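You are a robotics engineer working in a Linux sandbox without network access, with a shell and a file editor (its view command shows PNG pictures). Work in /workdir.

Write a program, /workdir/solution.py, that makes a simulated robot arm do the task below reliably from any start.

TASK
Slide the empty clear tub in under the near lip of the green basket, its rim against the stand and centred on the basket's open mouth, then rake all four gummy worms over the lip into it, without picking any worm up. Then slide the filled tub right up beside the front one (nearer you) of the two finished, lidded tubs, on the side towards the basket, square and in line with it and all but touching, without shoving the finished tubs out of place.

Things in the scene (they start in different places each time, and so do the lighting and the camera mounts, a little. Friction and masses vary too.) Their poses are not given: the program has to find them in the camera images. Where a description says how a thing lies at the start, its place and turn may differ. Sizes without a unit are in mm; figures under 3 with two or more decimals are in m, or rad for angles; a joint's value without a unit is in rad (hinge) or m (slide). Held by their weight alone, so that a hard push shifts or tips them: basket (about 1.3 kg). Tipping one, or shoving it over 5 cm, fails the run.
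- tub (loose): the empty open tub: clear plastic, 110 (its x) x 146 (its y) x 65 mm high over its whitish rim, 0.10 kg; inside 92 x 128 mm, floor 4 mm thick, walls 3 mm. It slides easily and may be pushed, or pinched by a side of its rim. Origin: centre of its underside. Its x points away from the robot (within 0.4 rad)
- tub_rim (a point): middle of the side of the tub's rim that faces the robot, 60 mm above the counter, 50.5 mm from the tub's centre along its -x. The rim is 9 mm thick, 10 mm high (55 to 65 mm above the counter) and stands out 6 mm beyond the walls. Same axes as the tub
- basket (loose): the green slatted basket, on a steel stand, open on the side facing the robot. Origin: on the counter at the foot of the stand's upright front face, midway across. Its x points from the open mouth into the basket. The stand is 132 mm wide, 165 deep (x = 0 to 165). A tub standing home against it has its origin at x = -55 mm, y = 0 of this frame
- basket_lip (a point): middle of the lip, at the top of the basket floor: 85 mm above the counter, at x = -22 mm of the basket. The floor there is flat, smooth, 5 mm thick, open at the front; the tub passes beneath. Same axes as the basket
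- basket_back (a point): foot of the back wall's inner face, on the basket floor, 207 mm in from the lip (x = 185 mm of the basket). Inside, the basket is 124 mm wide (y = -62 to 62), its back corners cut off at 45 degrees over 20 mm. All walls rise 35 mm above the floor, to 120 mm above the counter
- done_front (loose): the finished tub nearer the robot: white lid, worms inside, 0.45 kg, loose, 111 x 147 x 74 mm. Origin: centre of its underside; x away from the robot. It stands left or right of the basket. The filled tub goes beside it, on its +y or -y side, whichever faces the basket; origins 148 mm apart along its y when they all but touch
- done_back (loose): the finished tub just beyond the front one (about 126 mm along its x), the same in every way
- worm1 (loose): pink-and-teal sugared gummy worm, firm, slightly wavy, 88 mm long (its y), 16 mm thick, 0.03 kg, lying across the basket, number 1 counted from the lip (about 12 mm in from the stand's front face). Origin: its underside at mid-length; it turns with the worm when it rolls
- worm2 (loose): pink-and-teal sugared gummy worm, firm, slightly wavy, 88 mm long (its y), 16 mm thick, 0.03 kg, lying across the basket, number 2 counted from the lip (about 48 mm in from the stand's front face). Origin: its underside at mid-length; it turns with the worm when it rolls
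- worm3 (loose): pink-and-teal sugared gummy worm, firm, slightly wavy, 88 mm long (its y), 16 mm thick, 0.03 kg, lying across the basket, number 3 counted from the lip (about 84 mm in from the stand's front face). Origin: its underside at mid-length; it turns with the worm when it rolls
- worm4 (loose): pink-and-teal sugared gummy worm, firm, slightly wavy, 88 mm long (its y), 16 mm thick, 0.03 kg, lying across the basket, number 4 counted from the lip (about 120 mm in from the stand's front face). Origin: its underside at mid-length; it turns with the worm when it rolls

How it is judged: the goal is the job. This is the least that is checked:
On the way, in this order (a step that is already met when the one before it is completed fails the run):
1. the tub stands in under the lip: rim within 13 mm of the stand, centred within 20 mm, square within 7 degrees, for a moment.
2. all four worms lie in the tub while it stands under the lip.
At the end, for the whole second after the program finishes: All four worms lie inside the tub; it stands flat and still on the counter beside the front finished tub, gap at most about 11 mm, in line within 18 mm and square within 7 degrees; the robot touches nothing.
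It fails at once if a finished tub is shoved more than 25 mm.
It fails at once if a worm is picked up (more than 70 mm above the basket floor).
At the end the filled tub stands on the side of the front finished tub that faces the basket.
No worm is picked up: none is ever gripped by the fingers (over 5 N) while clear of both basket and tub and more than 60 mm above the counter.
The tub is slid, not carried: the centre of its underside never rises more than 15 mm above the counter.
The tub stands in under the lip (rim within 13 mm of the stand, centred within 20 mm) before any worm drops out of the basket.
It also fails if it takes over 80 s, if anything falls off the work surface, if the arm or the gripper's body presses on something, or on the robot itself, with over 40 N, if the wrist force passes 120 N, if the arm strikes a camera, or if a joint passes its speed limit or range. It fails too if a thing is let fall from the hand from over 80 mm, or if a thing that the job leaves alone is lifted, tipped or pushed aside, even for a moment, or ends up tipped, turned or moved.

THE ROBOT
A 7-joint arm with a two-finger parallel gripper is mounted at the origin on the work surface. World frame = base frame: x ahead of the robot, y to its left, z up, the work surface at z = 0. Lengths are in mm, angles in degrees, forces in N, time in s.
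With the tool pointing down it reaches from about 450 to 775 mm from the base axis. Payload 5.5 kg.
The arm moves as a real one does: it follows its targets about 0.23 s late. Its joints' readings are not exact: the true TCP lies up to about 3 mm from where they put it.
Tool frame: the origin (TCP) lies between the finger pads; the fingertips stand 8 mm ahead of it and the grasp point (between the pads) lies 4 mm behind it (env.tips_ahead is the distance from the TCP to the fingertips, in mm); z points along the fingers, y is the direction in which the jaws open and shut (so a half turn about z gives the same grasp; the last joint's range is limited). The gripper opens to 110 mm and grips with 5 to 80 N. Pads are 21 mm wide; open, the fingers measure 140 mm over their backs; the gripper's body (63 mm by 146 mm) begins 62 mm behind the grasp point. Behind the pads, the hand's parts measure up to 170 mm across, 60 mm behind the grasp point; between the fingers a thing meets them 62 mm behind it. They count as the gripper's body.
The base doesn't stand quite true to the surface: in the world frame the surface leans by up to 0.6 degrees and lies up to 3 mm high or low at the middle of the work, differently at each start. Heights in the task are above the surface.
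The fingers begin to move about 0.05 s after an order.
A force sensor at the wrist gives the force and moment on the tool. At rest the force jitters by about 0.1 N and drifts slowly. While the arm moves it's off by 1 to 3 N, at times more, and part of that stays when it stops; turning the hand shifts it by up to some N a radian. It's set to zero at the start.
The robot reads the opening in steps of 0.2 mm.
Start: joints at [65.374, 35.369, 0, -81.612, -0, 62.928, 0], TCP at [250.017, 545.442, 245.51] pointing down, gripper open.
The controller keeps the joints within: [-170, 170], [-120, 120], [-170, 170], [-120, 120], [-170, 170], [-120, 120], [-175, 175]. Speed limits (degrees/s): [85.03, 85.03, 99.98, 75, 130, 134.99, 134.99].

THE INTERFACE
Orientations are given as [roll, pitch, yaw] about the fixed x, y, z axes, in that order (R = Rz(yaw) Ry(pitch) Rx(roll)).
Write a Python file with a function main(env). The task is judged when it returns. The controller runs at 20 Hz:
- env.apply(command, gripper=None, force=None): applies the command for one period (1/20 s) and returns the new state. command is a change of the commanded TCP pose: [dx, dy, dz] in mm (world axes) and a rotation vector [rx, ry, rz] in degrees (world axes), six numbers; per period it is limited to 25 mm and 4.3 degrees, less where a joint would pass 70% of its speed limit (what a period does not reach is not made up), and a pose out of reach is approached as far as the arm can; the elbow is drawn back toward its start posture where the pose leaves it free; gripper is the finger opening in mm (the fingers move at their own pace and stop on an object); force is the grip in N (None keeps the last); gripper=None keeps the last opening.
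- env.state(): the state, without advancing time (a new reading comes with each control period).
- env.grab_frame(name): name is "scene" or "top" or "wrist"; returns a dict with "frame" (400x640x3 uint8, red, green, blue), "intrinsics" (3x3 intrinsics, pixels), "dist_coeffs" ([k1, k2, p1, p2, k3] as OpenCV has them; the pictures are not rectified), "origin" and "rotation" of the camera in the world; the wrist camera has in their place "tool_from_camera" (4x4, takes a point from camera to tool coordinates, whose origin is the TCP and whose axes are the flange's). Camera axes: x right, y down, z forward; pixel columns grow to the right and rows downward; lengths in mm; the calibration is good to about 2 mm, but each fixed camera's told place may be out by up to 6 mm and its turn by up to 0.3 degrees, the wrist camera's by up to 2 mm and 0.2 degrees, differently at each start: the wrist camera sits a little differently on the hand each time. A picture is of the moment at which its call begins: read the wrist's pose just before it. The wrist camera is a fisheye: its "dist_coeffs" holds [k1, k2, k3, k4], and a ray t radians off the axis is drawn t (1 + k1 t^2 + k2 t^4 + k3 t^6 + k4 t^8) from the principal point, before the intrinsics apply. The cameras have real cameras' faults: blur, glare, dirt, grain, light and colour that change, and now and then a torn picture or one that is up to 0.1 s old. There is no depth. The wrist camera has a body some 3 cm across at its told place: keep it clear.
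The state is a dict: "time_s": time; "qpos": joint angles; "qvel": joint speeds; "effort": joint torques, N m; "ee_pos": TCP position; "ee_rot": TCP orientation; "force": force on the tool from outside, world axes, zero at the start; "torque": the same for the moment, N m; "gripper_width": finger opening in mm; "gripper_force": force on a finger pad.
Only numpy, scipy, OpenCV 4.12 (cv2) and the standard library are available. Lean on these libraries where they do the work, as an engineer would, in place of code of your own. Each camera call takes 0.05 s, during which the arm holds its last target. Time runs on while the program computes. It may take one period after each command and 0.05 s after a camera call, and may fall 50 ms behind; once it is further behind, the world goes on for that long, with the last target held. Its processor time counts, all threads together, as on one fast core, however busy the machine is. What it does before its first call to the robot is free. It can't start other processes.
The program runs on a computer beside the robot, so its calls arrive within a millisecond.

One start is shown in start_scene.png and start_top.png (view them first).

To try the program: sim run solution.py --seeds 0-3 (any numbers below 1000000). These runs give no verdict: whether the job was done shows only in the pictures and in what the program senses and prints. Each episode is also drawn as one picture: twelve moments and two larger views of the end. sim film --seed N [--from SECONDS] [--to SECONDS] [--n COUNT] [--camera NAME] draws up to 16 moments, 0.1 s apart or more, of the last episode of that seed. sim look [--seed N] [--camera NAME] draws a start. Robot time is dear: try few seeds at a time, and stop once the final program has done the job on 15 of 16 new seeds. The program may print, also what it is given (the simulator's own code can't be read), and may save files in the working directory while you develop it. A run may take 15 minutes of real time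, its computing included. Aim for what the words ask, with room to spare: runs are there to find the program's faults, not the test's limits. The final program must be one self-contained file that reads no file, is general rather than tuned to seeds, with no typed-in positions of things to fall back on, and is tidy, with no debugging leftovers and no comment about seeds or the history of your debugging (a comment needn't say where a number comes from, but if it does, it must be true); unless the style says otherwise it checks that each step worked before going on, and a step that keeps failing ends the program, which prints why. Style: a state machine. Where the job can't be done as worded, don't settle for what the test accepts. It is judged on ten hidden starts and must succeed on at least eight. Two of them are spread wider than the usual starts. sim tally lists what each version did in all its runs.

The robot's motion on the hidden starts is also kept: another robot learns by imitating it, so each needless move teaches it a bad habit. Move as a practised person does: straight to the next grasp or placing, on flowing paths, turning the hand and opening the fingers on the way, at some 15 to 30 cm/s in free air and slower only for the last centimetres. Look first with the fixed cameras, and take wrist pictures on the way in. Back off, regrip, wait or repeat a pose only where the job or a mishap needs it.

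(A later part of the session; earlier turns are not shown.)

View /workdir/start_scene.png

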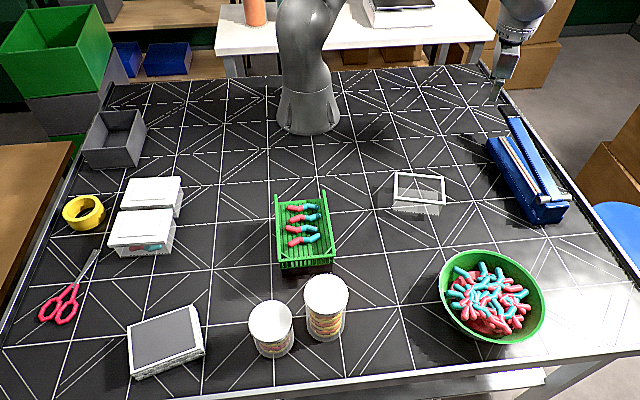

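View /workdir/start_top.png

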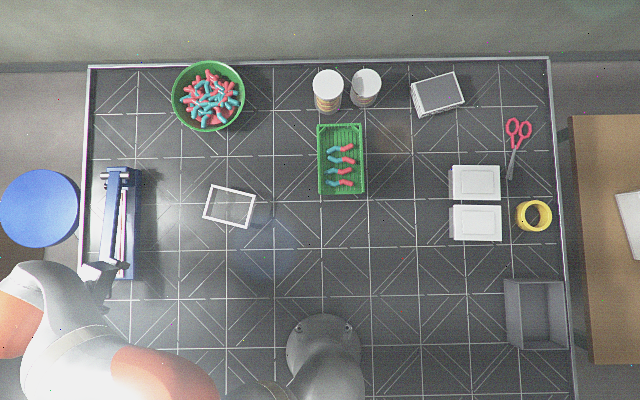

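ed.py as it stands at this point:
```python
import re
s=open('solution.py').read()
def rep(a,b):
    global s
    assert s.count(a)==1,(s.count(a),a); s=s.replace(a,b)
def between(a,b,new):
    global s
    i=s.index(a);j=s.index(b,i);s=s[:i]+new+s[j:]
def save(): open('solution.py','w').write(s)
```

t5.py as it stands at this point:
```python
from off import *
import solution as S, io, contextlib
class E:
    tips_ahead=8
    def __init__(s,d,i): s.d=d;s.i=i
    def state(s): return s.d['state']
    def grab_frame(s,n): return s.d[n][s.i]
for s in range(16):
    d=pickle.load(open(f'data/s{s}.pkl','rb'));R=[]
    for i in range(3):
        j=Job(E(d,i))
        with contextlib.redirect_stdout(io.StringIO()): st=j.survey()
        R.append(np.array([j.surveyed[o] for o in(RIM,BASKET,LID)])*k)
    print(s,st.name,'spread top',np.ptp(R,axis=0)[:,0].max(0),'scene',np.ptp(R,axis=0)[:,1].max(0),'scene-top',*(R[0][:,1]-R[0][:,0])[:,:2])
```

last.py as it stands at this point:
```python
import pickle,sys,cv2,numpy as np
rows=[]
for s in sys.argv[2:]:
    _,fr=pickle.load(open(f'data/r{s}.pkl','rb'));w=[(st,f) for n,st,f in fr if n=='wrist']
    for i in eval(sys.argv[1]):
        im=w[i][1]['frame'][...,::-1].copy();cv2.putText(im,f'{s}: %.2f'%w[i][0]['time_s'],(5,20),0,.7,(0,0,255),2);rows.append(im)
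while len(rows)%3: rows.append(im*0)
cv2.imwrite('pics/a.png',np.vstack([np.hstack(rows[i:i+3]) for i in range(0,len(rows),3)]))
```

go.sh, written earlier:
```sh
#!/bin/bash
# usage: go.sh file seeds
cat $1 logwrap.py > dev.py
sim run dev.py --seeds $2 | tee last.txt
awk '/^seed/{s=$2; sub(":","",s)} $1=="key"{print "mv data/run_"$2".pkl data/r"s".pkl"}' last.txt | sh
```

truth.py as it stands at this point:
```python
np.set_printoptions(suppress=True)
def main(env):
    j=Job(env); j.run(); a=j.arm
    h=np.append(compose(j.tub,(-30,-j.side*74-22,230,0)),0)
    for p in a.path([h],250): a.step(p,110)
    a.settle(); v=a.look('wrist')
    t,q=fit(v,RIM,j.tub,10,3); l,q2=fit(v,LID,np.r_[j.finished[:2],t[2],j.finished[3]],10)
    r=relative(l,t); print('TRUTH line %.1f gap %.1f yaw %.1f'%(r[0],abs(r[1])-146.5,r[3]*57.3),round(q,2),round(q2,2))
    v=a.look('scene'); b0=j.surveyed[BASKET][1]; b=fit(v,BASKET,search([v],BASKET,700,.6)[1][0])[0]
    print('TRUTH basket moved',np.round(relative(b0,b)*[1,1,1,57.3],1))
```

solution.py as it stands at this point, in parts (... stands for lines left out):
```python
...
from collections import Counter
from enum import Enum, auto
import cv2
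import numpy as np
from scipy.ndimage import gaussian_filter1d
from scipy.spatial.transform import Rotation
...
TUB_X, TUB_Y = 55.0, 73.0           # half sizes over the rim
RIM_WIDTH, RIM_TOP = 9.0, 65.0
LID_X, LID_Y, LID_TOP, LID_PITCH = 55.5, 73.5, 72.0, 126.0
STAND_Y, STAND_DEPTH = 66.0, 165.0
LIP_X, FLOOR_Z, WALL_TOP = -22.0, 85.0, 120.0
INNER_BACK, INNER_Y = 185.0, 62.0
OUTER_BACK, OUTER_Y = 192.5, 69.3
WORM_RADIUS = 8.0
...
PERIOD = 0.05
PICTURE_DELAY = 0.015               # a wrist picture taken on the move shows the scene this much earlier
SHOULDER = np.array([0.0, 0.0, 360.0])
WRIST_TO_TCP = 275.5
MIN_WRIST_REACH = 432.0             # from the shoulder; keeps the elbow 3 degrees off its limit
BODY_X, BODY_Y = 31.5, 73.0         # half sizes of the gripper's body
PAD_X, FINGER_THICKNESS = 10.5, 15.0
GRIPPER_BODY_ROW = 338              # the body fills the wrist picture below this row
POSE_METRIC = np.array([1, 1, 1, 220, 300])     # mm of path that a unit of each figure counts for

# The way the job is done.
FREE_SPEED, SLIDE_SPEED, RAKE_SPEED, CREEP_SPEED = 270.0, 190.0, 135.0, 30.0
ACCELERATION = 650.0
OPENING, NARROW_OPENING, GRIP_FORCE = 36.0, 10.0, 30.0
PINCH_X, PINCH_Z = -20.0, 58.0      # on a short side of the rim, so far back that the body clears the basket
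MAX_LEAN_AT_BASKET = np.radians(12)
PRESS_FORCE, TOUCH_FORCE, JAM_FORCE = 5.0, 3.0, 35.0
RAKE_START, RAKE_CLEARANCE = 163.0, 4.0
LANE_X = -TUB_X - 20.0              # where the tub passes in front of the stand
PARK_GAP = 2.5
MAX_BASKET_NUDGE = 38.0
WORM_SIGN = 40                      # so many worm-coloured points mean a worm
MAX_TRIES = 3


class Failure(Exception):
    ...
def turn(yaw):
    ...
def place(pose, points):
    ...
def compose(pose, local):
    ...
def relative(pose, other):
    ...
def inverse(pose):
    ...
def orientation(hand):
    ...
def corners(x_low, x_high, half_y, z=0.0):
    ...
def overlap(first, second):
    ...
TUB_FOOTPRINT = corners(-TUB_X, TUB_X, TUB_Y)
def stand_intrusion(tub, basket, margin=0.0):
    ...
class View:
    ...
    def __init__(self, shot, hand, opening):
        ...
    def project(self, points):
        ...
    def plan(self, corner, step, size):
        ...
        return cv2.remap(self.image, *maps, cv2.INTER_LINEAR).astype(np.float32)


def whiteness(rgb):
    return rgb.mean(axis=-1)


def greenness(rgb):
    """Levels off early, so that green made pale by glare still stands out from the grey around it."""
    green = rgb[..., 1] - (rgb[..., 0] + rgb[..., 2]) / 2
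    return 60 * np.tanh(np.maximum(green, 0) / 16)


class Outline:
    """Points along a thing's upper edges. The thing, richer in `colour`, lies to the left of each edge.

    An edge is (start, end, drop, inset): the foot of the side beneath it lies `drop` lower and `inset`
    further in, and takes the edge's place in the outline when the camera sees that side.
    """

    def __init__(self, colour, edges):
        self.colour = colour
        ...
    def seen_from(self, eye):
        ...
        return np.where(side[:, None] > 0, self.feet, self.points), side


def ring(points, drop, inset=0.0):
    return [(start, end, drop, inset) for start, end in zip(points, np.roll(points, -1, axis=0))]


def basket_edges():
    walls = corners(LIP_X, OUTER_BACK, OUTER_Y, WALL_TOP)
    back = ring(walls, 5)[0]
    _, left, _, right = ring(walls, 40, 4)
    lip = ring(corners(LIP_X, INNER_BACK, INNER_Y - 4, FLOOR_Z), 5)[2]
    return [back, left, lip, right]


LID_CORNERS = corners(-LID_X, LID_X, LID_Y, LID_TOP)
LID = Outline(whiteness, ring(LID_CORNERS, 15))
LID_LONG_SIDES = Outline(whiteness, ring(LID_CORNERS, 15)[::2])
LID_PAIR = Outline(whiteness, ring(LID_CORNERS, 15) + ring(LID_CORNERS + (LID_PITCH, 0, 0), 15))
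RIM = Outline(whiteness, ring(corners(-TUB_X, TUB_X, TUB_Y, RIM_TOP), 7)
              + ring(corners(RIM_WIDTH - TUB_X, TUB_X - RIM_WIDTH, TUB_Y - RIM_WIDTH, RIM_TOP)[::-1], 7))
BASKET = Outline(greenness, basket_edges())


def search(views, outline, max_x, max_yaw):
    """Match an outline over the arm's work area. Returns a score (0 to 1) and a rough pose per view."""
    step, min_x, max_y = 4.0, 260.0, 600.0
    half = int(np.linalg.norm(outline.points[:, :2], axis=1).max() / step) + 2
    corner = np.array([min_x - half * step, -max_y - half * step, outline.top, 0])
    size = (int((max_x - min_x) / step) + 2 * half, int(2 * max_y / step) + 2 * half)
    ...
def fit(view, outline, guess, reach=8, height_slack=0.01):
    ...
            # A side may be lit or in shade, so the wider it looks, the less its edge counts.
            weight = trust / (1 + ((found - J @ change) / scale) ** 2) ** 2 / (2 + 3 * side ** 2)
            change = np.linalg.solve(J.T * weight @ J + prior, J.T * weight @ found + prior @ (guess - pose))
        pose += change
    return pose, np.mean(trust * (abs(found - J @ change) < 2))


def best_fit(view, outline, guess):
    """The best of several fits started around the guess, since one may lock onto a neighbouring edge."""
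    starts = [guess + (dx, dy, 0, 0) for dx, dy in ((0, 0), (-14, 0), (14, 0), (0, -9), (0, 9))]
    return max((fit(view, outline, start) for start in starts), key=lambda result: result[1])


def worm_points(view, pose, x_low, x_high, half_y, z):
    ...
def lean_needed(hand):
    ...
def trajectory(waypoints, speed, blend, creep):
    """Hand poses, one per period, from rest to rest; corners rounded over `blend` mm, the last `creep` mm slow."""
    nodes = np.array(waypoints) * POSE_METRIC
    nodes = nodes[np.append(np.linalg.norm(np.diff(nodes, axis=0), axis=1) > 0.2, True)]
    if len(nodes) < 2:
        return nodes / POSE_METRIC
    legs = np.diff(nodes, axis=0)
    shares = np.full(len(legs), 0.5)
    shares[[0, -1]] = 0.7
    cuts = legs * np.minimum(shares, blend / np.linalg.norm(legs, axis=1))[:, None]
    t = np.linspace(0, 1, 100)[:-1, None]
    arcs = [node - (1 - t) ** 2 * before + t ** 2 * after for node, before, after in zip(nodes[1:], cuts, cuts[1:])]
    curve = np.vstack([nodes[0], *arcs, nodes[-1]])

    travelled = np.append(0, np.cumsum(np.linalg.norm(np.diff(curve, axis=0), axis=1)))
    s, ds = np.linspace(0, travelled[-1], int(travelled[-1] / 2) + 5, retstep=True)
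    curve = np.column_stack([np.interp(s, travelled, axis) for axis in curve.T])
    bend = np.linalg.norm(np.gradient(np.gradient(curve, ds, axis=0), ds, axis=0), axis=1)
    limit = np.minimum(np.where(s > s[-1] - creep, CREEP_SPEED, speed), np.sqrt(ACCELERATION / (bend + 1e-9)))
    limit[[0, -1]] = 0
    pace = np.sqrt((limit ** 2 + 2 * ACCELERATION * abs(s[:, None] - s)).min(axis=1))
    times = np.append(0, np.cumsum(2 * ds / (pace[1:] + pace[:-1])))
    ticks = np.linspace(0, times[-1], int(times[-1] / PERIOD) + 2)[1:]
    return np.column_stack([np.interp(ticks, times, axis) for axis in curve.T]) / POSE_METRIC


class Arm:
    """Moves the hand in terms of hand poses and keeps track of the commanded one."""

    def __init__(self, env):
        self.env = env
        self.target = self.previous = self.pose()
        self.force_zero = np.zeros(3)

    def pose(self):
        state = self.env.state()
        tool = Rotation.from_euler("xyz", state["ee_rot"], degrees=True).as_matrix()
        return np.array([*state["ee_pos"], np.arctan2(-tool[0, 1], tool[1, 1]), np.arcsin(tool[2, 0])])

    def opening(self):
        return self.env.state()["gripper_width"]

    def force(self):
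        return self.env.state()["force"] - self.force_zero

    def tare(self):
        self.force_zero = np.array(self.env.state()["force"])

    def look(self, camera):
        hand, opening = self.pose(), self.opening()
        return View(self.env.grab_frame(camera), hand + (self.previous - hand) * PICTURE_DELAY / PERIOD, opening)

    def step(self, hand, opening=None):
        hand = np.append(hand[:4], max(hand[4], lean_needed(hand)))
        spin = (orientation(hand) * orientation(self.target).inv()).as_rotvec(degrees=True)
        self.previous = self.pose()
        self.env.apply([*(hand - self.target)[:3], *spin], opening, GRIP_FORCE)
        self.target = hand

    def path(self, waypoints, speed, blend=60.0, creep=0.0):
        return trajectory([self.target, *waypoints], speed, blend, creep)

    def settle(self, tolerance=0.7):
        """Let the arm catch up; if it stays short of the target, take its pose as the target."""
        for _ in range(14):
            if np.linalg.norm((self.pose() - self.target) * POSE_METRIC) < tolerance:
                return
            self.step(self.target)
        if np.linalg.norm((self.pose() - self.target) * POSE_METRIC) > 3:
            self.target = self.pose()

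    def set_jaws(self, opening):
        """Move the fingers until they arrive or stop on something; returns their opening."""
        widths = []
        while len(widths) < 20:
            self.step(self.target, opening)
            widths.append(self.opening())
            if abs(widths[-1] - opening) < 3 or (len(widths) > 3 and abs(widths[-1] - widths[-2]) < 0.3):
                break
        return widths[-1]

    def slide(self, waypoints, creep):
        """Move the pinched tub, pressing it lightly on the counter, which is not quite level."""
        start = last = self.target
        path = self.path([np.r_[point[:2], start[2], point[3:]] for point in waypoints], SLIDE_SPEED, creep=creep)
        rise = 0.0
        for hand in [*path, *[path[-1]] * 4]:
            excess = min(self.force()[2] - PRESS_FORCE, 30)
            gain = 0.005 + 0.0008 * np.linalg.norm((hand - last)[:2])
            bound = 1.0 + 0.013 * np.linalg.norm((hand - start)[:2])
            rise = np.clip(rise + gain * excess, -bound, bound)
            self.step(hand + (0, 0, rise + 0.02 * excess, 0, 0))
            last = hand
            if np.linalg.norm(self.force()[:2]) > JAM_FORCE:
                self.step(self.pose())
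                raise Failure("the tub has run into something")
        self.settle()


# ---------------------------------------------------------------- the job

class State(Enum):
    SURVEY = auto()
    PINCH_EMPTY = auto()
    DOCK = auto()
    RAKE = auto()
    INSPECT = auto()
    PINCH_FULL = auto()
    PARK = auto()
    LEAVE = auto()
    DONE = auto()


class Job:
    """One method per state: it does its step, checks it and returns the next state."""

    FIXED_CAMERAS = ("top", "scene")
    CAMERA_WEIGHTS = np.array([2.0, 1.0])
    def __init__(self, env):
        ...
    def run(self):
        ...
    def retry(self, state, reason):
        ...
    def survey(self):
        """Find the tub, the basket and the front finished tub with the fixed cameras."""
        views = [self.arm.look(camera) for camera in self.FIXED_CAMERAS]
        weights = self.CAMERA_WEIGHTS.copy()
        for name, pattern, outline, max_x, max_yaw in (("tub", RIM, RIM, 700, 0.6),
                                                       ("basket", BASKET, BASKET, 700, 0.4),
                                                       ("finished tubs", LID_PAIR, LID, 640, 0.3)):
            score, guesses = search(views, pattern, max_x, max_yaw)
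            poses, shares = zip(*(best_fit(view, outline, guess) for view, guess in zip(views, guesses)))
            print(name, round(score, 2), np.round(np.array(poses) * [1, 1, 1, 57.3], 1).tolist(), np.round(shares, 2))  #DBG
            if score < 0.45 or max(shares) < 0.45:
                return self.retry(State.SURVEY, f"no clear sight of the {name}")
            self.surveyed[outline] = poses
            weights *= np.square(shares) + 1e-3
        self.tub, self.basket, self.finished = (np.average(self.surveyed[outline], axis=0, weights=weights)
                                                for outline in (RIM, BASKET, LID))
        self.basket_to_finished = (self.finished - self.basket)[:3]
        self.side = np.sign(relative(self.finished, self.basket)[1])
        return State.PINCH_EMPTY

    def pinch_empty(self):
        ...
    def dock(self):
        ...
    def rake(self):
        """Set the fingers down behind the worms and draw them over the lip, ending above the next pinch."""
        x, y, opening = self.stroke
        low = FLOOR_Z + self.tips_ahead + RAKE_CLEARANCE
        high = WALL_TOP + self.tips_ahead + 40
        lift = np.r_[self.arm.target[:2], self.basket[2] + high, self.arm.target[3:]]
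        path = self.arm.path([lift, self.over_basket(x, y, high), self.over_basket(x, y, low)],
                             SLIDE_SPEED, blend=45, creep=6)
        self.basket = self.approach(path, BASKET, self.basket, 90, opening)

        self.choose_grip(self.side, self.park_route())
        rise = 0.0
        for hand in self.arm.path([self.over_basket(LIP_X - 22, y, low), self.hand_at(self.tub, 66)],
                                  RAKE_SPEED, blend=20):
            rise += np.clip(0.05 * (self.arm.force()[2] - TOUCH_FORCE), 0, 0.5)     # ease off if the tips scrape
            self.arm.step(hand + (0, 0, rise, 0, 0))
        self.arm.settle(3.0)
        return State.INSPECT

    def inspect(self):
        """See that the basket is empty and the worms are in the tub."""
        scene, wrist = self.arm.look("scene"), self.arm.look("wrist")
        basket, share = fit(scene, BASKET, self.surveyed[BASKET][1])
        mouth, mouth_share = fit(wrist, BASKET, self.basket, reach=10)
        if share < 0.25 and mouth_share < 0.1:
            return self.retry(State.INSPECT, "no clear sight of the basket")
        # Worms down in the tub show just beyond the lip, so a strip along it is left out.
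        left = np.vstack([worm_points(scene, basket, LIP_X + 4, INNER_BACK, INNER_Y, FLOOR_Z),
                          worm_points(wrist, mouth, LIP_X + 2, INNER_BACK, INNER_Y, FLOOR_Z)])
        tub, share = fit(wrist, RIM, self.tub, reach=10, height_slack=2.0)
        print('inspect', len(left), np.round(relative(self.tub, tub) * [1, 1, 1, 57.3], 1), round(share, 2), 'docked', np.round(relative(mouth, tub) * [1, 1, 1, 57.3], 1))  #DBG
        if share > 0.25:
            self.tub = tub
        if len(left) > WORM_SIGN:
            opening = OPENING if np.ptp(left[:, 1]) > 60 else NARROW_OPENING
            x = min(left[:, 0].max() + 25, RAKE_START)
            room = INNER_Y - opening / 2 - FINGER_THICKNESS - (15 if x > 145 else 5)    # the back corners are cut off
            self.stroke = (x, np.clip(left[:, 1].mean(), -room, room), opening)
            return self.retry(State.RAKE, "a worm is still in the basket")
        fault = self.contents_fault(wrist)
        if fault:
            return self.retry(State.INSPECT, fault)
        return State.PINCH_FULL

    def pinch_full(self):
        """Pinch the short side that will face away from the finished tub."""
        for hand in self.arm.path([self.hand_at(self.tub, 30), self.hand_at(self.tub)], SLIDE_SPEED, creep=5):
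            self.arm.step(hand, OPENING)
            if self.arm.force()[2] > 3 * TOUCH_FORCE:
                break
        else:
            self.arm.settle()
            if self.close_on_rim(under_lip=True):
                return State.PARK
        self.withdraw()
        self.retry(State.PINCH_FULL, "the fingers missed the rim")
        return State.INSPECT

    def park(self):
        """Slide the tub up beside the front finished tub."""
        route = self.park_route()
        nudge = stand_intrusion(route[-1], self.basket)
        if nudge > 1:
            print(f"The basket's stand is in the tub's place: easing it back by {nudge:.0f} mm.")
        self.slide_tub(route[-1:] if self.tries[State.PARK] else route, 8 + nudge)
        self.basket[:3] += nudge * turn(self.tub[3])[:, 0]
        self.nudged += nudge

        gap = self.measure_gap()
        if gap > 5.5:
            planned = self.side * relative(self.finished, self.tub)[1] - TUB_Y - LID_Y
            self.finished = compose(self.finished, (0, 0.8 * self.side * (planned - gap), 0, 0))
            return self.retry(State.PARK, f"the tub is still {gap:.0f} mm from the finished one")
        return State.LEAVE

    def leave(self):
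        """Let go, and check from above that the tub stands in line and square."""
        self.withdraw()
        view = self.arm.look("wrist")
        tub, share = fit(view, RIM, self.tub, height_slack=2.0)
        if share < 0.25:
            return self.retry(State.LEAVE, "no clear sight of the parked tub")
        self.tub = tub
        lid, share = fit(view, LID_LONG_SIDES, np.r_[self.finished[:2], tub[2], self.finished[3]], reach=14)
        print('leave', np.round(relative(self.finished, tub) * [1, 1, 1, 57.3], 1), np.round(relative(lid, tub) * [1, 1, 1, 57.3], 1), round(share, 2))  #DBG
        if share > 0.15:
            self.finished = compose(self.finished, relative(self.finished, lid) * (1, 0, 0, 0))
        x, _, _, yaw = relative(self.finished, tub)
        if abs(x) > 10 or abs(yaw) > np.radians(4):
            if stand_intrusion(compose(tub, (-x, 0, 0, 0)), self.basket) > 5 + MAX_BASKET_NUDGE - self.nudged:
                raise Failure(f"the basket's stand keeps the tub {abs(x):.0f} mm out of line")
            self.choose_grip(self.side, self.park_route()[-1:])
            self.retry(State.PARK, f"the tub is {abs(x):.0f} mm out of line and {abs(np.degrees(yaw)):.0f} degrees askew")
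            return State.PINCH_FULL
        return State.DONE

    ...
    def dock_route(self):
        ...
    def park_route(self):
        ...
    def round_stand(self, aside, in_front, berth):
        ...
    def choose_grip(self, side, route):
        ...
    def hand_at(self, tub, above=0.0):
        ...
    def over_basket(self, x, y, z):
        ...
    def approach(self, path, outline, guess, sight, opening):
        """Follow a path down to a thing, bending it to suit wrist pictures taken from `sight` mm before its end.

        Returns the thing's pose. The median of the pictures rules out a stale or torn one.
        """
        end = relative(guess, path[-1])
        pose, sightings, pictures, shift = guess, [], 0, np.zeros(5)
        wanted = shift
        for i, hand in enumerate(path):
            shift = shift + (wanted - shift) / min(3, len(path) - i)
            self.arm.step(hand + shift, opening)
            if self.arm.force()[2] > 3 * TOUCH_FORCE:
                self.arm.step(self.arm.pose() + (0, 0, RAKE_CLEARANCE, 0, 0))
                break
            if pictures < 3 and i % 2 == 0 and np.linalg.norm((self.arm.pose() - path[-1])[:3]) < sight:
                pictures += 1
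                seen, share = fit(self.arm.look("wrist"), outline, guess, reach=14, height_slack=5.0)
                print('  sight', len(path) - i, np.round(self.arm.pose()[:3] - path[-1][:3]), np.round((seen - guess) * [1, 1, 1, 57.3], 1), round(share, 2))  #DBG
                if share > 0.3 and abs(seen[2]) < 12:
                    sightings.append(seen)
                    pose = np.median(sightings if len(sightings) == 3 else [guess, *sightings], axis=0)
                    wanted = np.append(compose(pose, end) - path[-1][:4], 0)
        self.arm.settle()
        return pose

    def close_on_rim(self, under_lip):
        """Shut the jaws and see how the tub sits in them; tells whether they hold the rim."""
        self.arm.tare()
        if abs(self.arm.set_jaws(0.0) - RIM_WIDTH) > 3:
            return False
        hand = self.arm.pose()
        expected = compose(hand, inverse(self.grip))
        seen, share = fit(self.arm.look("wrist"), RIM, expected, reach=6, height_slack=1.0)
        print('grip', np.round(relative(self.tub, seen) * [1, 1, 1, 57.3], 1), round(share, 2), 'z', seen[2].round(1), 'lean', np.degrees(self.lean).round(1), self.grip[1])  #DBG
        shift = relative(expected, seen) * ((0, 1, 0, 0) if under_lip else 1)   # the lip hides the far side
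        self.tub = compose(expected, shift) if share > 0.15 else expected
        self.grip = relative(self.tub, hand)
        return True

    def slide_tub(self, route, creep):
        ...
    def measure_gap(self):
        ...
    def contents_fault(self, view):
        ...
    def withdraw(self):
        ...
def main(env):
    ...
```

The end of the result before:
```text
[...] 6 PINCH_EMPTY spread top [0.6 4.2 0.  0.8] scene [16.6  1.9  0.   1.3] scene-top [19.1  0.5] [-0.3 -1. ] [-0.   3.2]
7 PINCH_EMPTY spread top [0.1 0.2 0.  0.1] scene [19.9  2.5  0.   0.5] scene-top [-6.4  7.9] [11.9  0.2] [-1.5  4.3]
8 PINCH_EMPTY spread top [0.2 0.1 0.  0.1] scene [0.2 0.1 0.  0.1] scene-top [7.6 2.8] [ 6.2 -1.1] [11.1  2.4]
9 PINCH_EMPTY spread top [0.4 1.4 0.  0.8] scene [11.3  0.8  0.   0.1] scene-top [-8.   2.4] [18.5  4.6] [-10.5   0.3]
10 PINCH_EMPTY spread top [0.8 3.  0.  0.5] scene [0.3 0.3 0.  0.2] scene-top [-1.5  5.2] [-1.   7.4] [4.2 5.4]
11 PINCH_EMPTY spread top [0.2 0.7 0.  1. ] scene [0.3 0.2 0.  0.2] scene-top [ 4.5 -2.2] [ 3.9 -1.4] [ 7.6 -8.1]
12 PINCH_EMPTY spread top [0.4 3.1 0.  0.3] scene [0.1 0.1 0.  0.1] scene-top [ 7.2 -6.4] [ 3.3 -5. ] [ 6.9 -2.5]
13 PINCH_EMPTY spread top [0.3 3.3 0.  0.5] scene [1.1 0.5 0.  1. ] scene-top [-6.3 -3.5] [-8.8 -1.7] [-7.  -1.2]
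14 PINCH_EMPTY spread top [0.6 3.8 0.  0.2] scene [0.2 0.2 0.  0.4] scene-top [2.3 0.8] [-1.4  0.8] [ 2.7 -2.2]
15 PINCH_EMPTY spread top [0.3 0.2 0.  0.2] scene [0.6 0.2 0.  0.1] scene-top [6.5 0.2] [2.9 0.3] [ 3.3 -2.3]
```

```bash
cd /workdir; cat > e8.py <<'E'
from ed import *
between("def greenness(","class Outline",'''def greenness(rgb):
    return rgb[..., 1] - (rgb[..., 0] + rgb[..., 2]) / 2


def any_green(rgb):
    """Levels off early, so that green made pale by glare still stands out from the grey around it."""
    return 60 * np.tanh(np.maximum(greenness(rgb), 0) / 16)


''')
rep("def basket_edges():\n    walls = corners(LIP_X, OUTER_BACK, OUTER_Y, WALL_TOP)","def basket_edges(swell=0.0):\n    walls = corners(LIP_X, OUTER_BACK + swell, OUTER_Y + swell, WALL_TOP)")
rep("BASKET = Outline(greenness, basket_edges())\n","BASKET = Outline(greenness, basket_edges())\nBASKET_FROM_ABOVE = Outline(any_green, basket_edges(swell=0.9))     # any_green puts a blurred edge further out\n")
rep("self.approach(path, BASKET,","self.approach(path, BASKET_FROM_ABOVE,")
rep("def best_fit(view, outline, guess):","def best_fit(view, outline, guess, **options):")
rep("fit(view, outline, start) for","fit(view, outline, start, **options) for")
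rep("fit(wrist, BASKET, self.basket, reach=10)","best_fit(wrist, BASKET, self.basket)")
rep("fit(wrist, RIM, self.tub, reach=10, height_slack=2.0)","best_fit(wrist, RIM, self.tub, height_slack=2.0)")
rep("fit(view, RIM, self.tub, height_slack=2.0)","best_fit(view, RIM, self.tub, height_slack=2.0)")
rep("    CAMERA_WEIGHTS = np.array([2.0, 1.0])","    CAMERA_WEIGHTS = np.array([[1, 1, 1, 1], [0.1, 0.5, 1, 0.3]])    # per figure; the scene camera is poor at x")
rep("weights *= np.square(shares) + 1e-3","weights *= np.array(shares)[:, None] ** 3 + 1e-3")
rep("if gap > 5.5:","if gap > 7.5:");rep("0.8 * self.side","0.7 * self.side")
rep("RAKE_CLEARANCE\n        high","RAKE_CLEARANCE - self.tries[State.RAKE]\n        high")
rep("        rise = 0.0\n        for hand in self.arm.path([self.over","        self.arm.tare()\n        rise = 0.0\n        for hand in self.arm.path([self.over")
rep("            rise += np.clip(0.05 * (self.arm.force()[2] - TOUCH_FORCE), 0, 0.5)     # ease off if the tips scrape\n","            if self.arm.force()[2] > SCRAPE_FORCE:\n                rise = min(rise + 0.6, RAKE_CLEARANCE)\n")
rep("PRESS_FORCE, TOUCH_FORCE, JAM_FORCE = 5.0, 3.0, 35.0","PRESS_FORCE, SCRAPE_FORCE, TOUCH_FORCE, JAM_FORCE = 5.0, 4.5, 9.0, 35.0")
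between("        for i, hand in enumerate(path):","            if pictures < 3",'''        for i in range(len(path) + 8):
            shift = shift + (wanted - shift) / np.clip(len(path) - i, 1, 3)
            self.arm.step(path[min(i, len(path) - 1)] + shift, opening)
            if self.arm.force()[2] > TOUCH_FORCE:       # the thing stands higher than it looked
                self.arm.step(self.arm.pose() + (0, 0, RAKE_CLEARANCE, 0, 0))
                self.arm.settle()
                return np.r_[pose[:2], self.arm.target[2] - end[2], pose[3]]
            if i >= len(path) and self.arm.lag() < 1:
                break
''')
rep("3 * TOUCH_FORCE","TOUCH_FORCE")
between("    def settle(","    def set_jaws",'''    def lag(self):
        return np.linalg.norm((self.pose() - self.target) * POSE_METRIC)

    def settle(self, tolerance=0.7):
        """Let the arm catch up; if it stays short of the target, take its pose as the target."""
        for _ in range(14):
            if self.lag() < tolerance:
                return
            self.step(self.target)
        if self.lag() > 3:
            self.target = self.pose()

''')
rep("abs(seen[2]) < 12","abs(seen[2]) < 14")
save()
E
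python3 e8.py; python3 -m pyflakes solution.py; sed -i 's/fit(v,RIM,j.tub,10,3)/best_fit(v,RIM,j.tub,height_slack=3)/; s/b=fit(v,BASKET/b=best_fit(v,BASKET/' truth.py; python3 t5.py | cut -c1-130 && cat solution.py truth.py > exp2.py && ./go.sh exp2.py 0,3,4,7 | grep -v -E "^    (tub|basket|fin)|drawn|^    [0-9]"; python3 last.py -4,-2,-1 0 3 4 7
```

View /workdir/pics/a.png

```text
0 PINCH_EMPTY spread top [0.1 0.1 0.  0.1] scene [0.5 0.2 0.  0.3] scene-top [-22.8   6.7] [-17.4  -0.2] [-14.7  -3.1]
1 PINCH_EMPTY spread top [0.2 0.2 0.  0.1] scene [0.2 0.4 0.  0.3] scene-top [  8.1 -11.1] [ 9.3 -9.6] [10.7 -7.1]
2 PINCH_EMPTY spread top [0.1 0.2 0.  0.1] scene [0.6 0.3 0.  0.2] scene-top [-9.6  2.7] [11.3  0.3] [-1.1  6.2]
3 PINCH_EMPTY spread top [0.1 0.1 0.  0.1] scene [13.6  0.6  0.   0.2] scene-top [2. 1.] [16.9  3.1] [8.5 7.1]
4 PINCH_EMPTY spread top [0.  0.2 0.  0.1] scene [0.5 0.3 0.  0.2] scene-top [-12.1   4.7] [-5.2 -0.1] [-4.8 -5. ]
5 PINCH_EMPTY spread top [0.1 0.2 0.  0.1] scene [0.3 0.2 0.  0.1] scene-top [ 3.7 -5. ] [-1.1 -2.3] [-2.4 -2.7]
6 PINCH_EMPTY spread top [0.4 0.6 0.  0.2] scene [16.6  1.9  0.   1.3] scene-top [19.1  0.5] [1.9 1.2] [-0.   3.2]
7 PINCH_EMPTY spread top [0.1 0.2 0.  0.1] scene [0.1 0.1 0.  0.1] scene-top [-6.4  7.9] [-5.3  4.6] [-1.5  4.3]
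8 PINCH_EMPTY spread top [0.1 0.1 0.  0.1] scene [0.2 0.3 0.  0.1] scene-top [7.6 2.8] [8.8 0.4] [11.1  2.4]
9 PINCH_EMPTY spread top [0.2 0.4 0.  0.3] scene [9.2 0.8 0.  0.1] scene-top [-8.   2.4] [9.7 2.8] [-10.5   0.3]
10 PINCH_EMPTY spread top [0.2 0.3 0.  0.1] scene [0.3 0.1 0.  0.2] scene-top [-1.5  5.2] [1.7 5.5] [4.2 5.4]
11 PINCH_EMPTY spread top [0.4 0.9 0.  0.4] scene [1.1 0.1 0.  0.2] scene-top [ 4.5 -2.2] [18.8 -5.5] [ 7.6 -8.1]
12 PINCH_EMPTY spread top [0.2 0.3 0.  0.2] scene [0.2 0.1 0.  0.1] scene-top [ 7.2 -6.4] [ 6.6 -3.9] [ 6.9 -2.5]
13 PINCH_EMPTY spread top [0.1 0.2 0.  0.1] scene [1.1 0.5 0.  1. ] scene-top [-6.3 -3.5] [-6.7 -2.1] [-7.  -1.2]
14 PINCH_EMPTY spread top [0.5 0.4 0.  0.2] scene [0.4 0.1 0.  0.4] scene-top [2.3 0.8] [ 1.  -1.9] [ 2.7 -2.2]
15 PINCH_EMPTY spread top [0.1 0.1 0.  0.1] scene [17.1  3.   0.   0.1] scene-top [6.5 0.2] [22.4 -4.5] [ 3.3 -2.3]
seed 0: ran (21.44 s, 0.64 s of it while the program computed)
  peaks (forces smoothed over 0.04 s; joint_speed as a share of its limit): {'wrist_N': 5.7, 'joint_speed': 0.56}
  printed:
      sight 15 [-21.  17. 122.] [-8.5 -2.6 10.5  0.2] 0.96
      sight 13 [-10.   8.  99.] [-7.8 -3.2 10.   0.2] 0.87
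      sight 11 [-5.  3. 77.] [-7.2 -3.6  9.3  0. ] 0.74
    grip [ 0.8 -0.3 -2.1  0.1] 0.53 z 7.8 lean 0.0 -68.5
    dock [-54.1   0.1  -2.2   0. ] [-56.1  -1.1   0.   -0.1] 0.15
      sight 15 [-39.  -4.  69.] [-1.9 -0.4 -5.9 -0. ] 0.51
      sight 13 [-20.  -2.  62.] [-2.2  0.2 -5.5 -0.2] 0.45
      sight 11 [-9. -1. 50.] [-0.8  0.2 -5.  -0.3] 0.41
    inspect 0 [-1.   1.  -2.   0.3] 0.48 docked [-55.2   5.    3.5   0.2]
    contents 749 0
    grip [2.  1.1 0.2 0.5] 0.17 z 3.8 lean 10.3 68.5
    gap 3.0 2.9 0.55
    leave [  0.4 148.3  -4.2   0.2] [ -1.  148.3   0.    0.2] 0.24
    Done: the filled tub stands beside the front finished tub.
    TRUTH line -0.4 gap 1.8 yaw 0.2 0.87 0.95
    TRUTH basket moved [ 0.   0.8  0.  -0.3]
    key 90404
seed 3: ran (21.99 s, 0.59 s of it while the program computed)
  peaks (forces smoothed over 0.04 s; joint_speed as a share of its limit): {'wrist_N': 9.77, 'joint_speed': 0.53}
  printed:
      sight 16 [-24.  19. 129.] [-2.   7.6  2.5  0.3] 0.87
      sight 14 [-12.  10. 108.] [-0.6  6.9  2.3 -0.4] 0.78
      sight 12 [-5.  6. 86.] [-0.2  6.5  2.2 -0.4] 0.74
    grip [ 1.3  0.4 -1.8  0.2] 0.56 z 0.6 lean 0.0 -68.5
    dock [-54.1   0.1  -1.3   0. ] [-54.6   4.6  -0.    0.4] 0.21
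      sight 15 [-37. -11.  69.] [-2.3  1.7  0.9  0.3] 0.51
      sight 13 [-19.  -6.  62.] [-2.5  1.9  1.3  0.4] 0.45
      sight 11 [-8. -2. 51.] [-0.6  2.2  1.5  0.4] 0.41
    inspect 0 [-1.3  0.9 -1.3  0.5] 0.54 docked [-55.3   5.3  -2.6   0.7]
    contents 1063 0
    grip [-0.1  0.8  0.1  0.2] 0.19 z -2.0 lean 0.0 68.5
    gap 3.0 1.0 0.56
    leave [  0.2 149.4  -3.5   0. ] [ -0.9 149.3   0.    0.8] 0.29
    Done: the filled tub stands beside the front finished tub.
    TRUTH line -1.4 gap 2.5 yaw 1.5 0.89 1.0
    TRUTH basket moved [ 0.5 -0.2 -0.   0.2]
    key 84862
seed 4: ran (21.67 s, 0.67 s of it while the program computed)
  peaks (forces smoothed over 0.04 s; joint_speed as a share of its limit): {'wrist_N': 13.74, 'joint_speed': 0.38}
  printed:
      sight 15 [ -7.  24. 122.] [2.3 2.9 4.7 0.4] 0.77
      sight 13 [ -3.  12. 100.] [3.1 2.2 4.6 0.3] 0.71
      sight 11 [-0.  5. 77.] [3.3 1.6 4.4 0.1] 0.76
    grip [ 0.7  0.3 -2.1  0.5] 0.5 z 2.5 lean 12.0 -68.5
    dock [-54.    0.    0.6  -0. ] [-57.6   2.    0.    0.2] 0.21
      sight 14 [-30.  -4.  67.] [-0.8  2.6 -2.6  0.1] 0.5
      sight 12 [-14.  -2.  57.] [-1.2  1.2 -1.2  0.1] 0.44
      sight 10 [-5. -0. 44.] [ 1.2  1.3 -0.6 -0. ] 0.36
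    inspect 0 [ 0.6  1.1 -0.5 -0.4] 0.52 docked [-56.2   3.1   0.7  -0.2]
    contents 1056 0
    grip [0.9 1.  0.1 1. ] 0.16 z 2.7 lean 5.5 68.5
    gap 2.9 5.0 0.55
    leave [  0.1 149.5  -0.8   0.2] [  1.4 149.5   0.   -0.4] 0.26
    Done: the filled tub stands beside the front finished tub.
    TRUTH line 1.2 gap 3.1 yaw -0.0 0.87 1.0
    TRUTH basket moved [-0.   0.1  0.   0. ]
    key 81026
seed 7: ran (21.32 s, 0.67 s of it while the program computed)
  peaks (forces smoothed over 0.04 s; joint_speed as a share of its limit): {'wrist_N': 6.9, 'joint_speed': 0.57}
  printed:
      sight 16 [-29.  25. 129.] [ 0.4  4.   8.8 -0.3] 0.97
      sight 14 [-14.  13. 108.] [ 1.3  3.5  8.2 -0.4] 0.88
      sight 12 [-6.  7. 87.] [ 1.9  3.   7.9 -0.4] 0.76
    grip [ 1.1  1.  -2.   0.2] 0.48 z 6.2 lean 0.0 -68.5
    dock [-54.1   0.1  -3.    0. ] [-55.3   2.4  -0.    0.3] 0.19
      sight 15 [-38.  -7.  69.] [-2.   0.6  0.1  0.1] 0.52
      sight 13 [-20.  -3.  62.] [-1.9  1.2  0.6 -0.1] 0.45
      sight 11 [-9. -1. 51.] [-0.3  1.1  0.9 -0. ] 0.42
    inspect 0 [-0.8  0.9 -1.4  0.1] 0.51 docked [-55.5   2.1  -2.1   0.6]
    contents 1007 0
    grip [-1.2  1.8  0.2 -1. ] 0.17 z 2.0 lean 0.0 68.5
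    gap 3.0 2.7 0.6
    leave [  0.8 149.   -4.2   0.1] [  3.6 149.    0.   -0.5] 0.28
    Done: the filled tub stands beside the front finished tub.
    TRUTH line 1.8 gap 3.1 yaw 0.6 0.79 1.0
    TRUTH basket moved [ 0. -0. -0.  0.]
    key 63780
4 run
```

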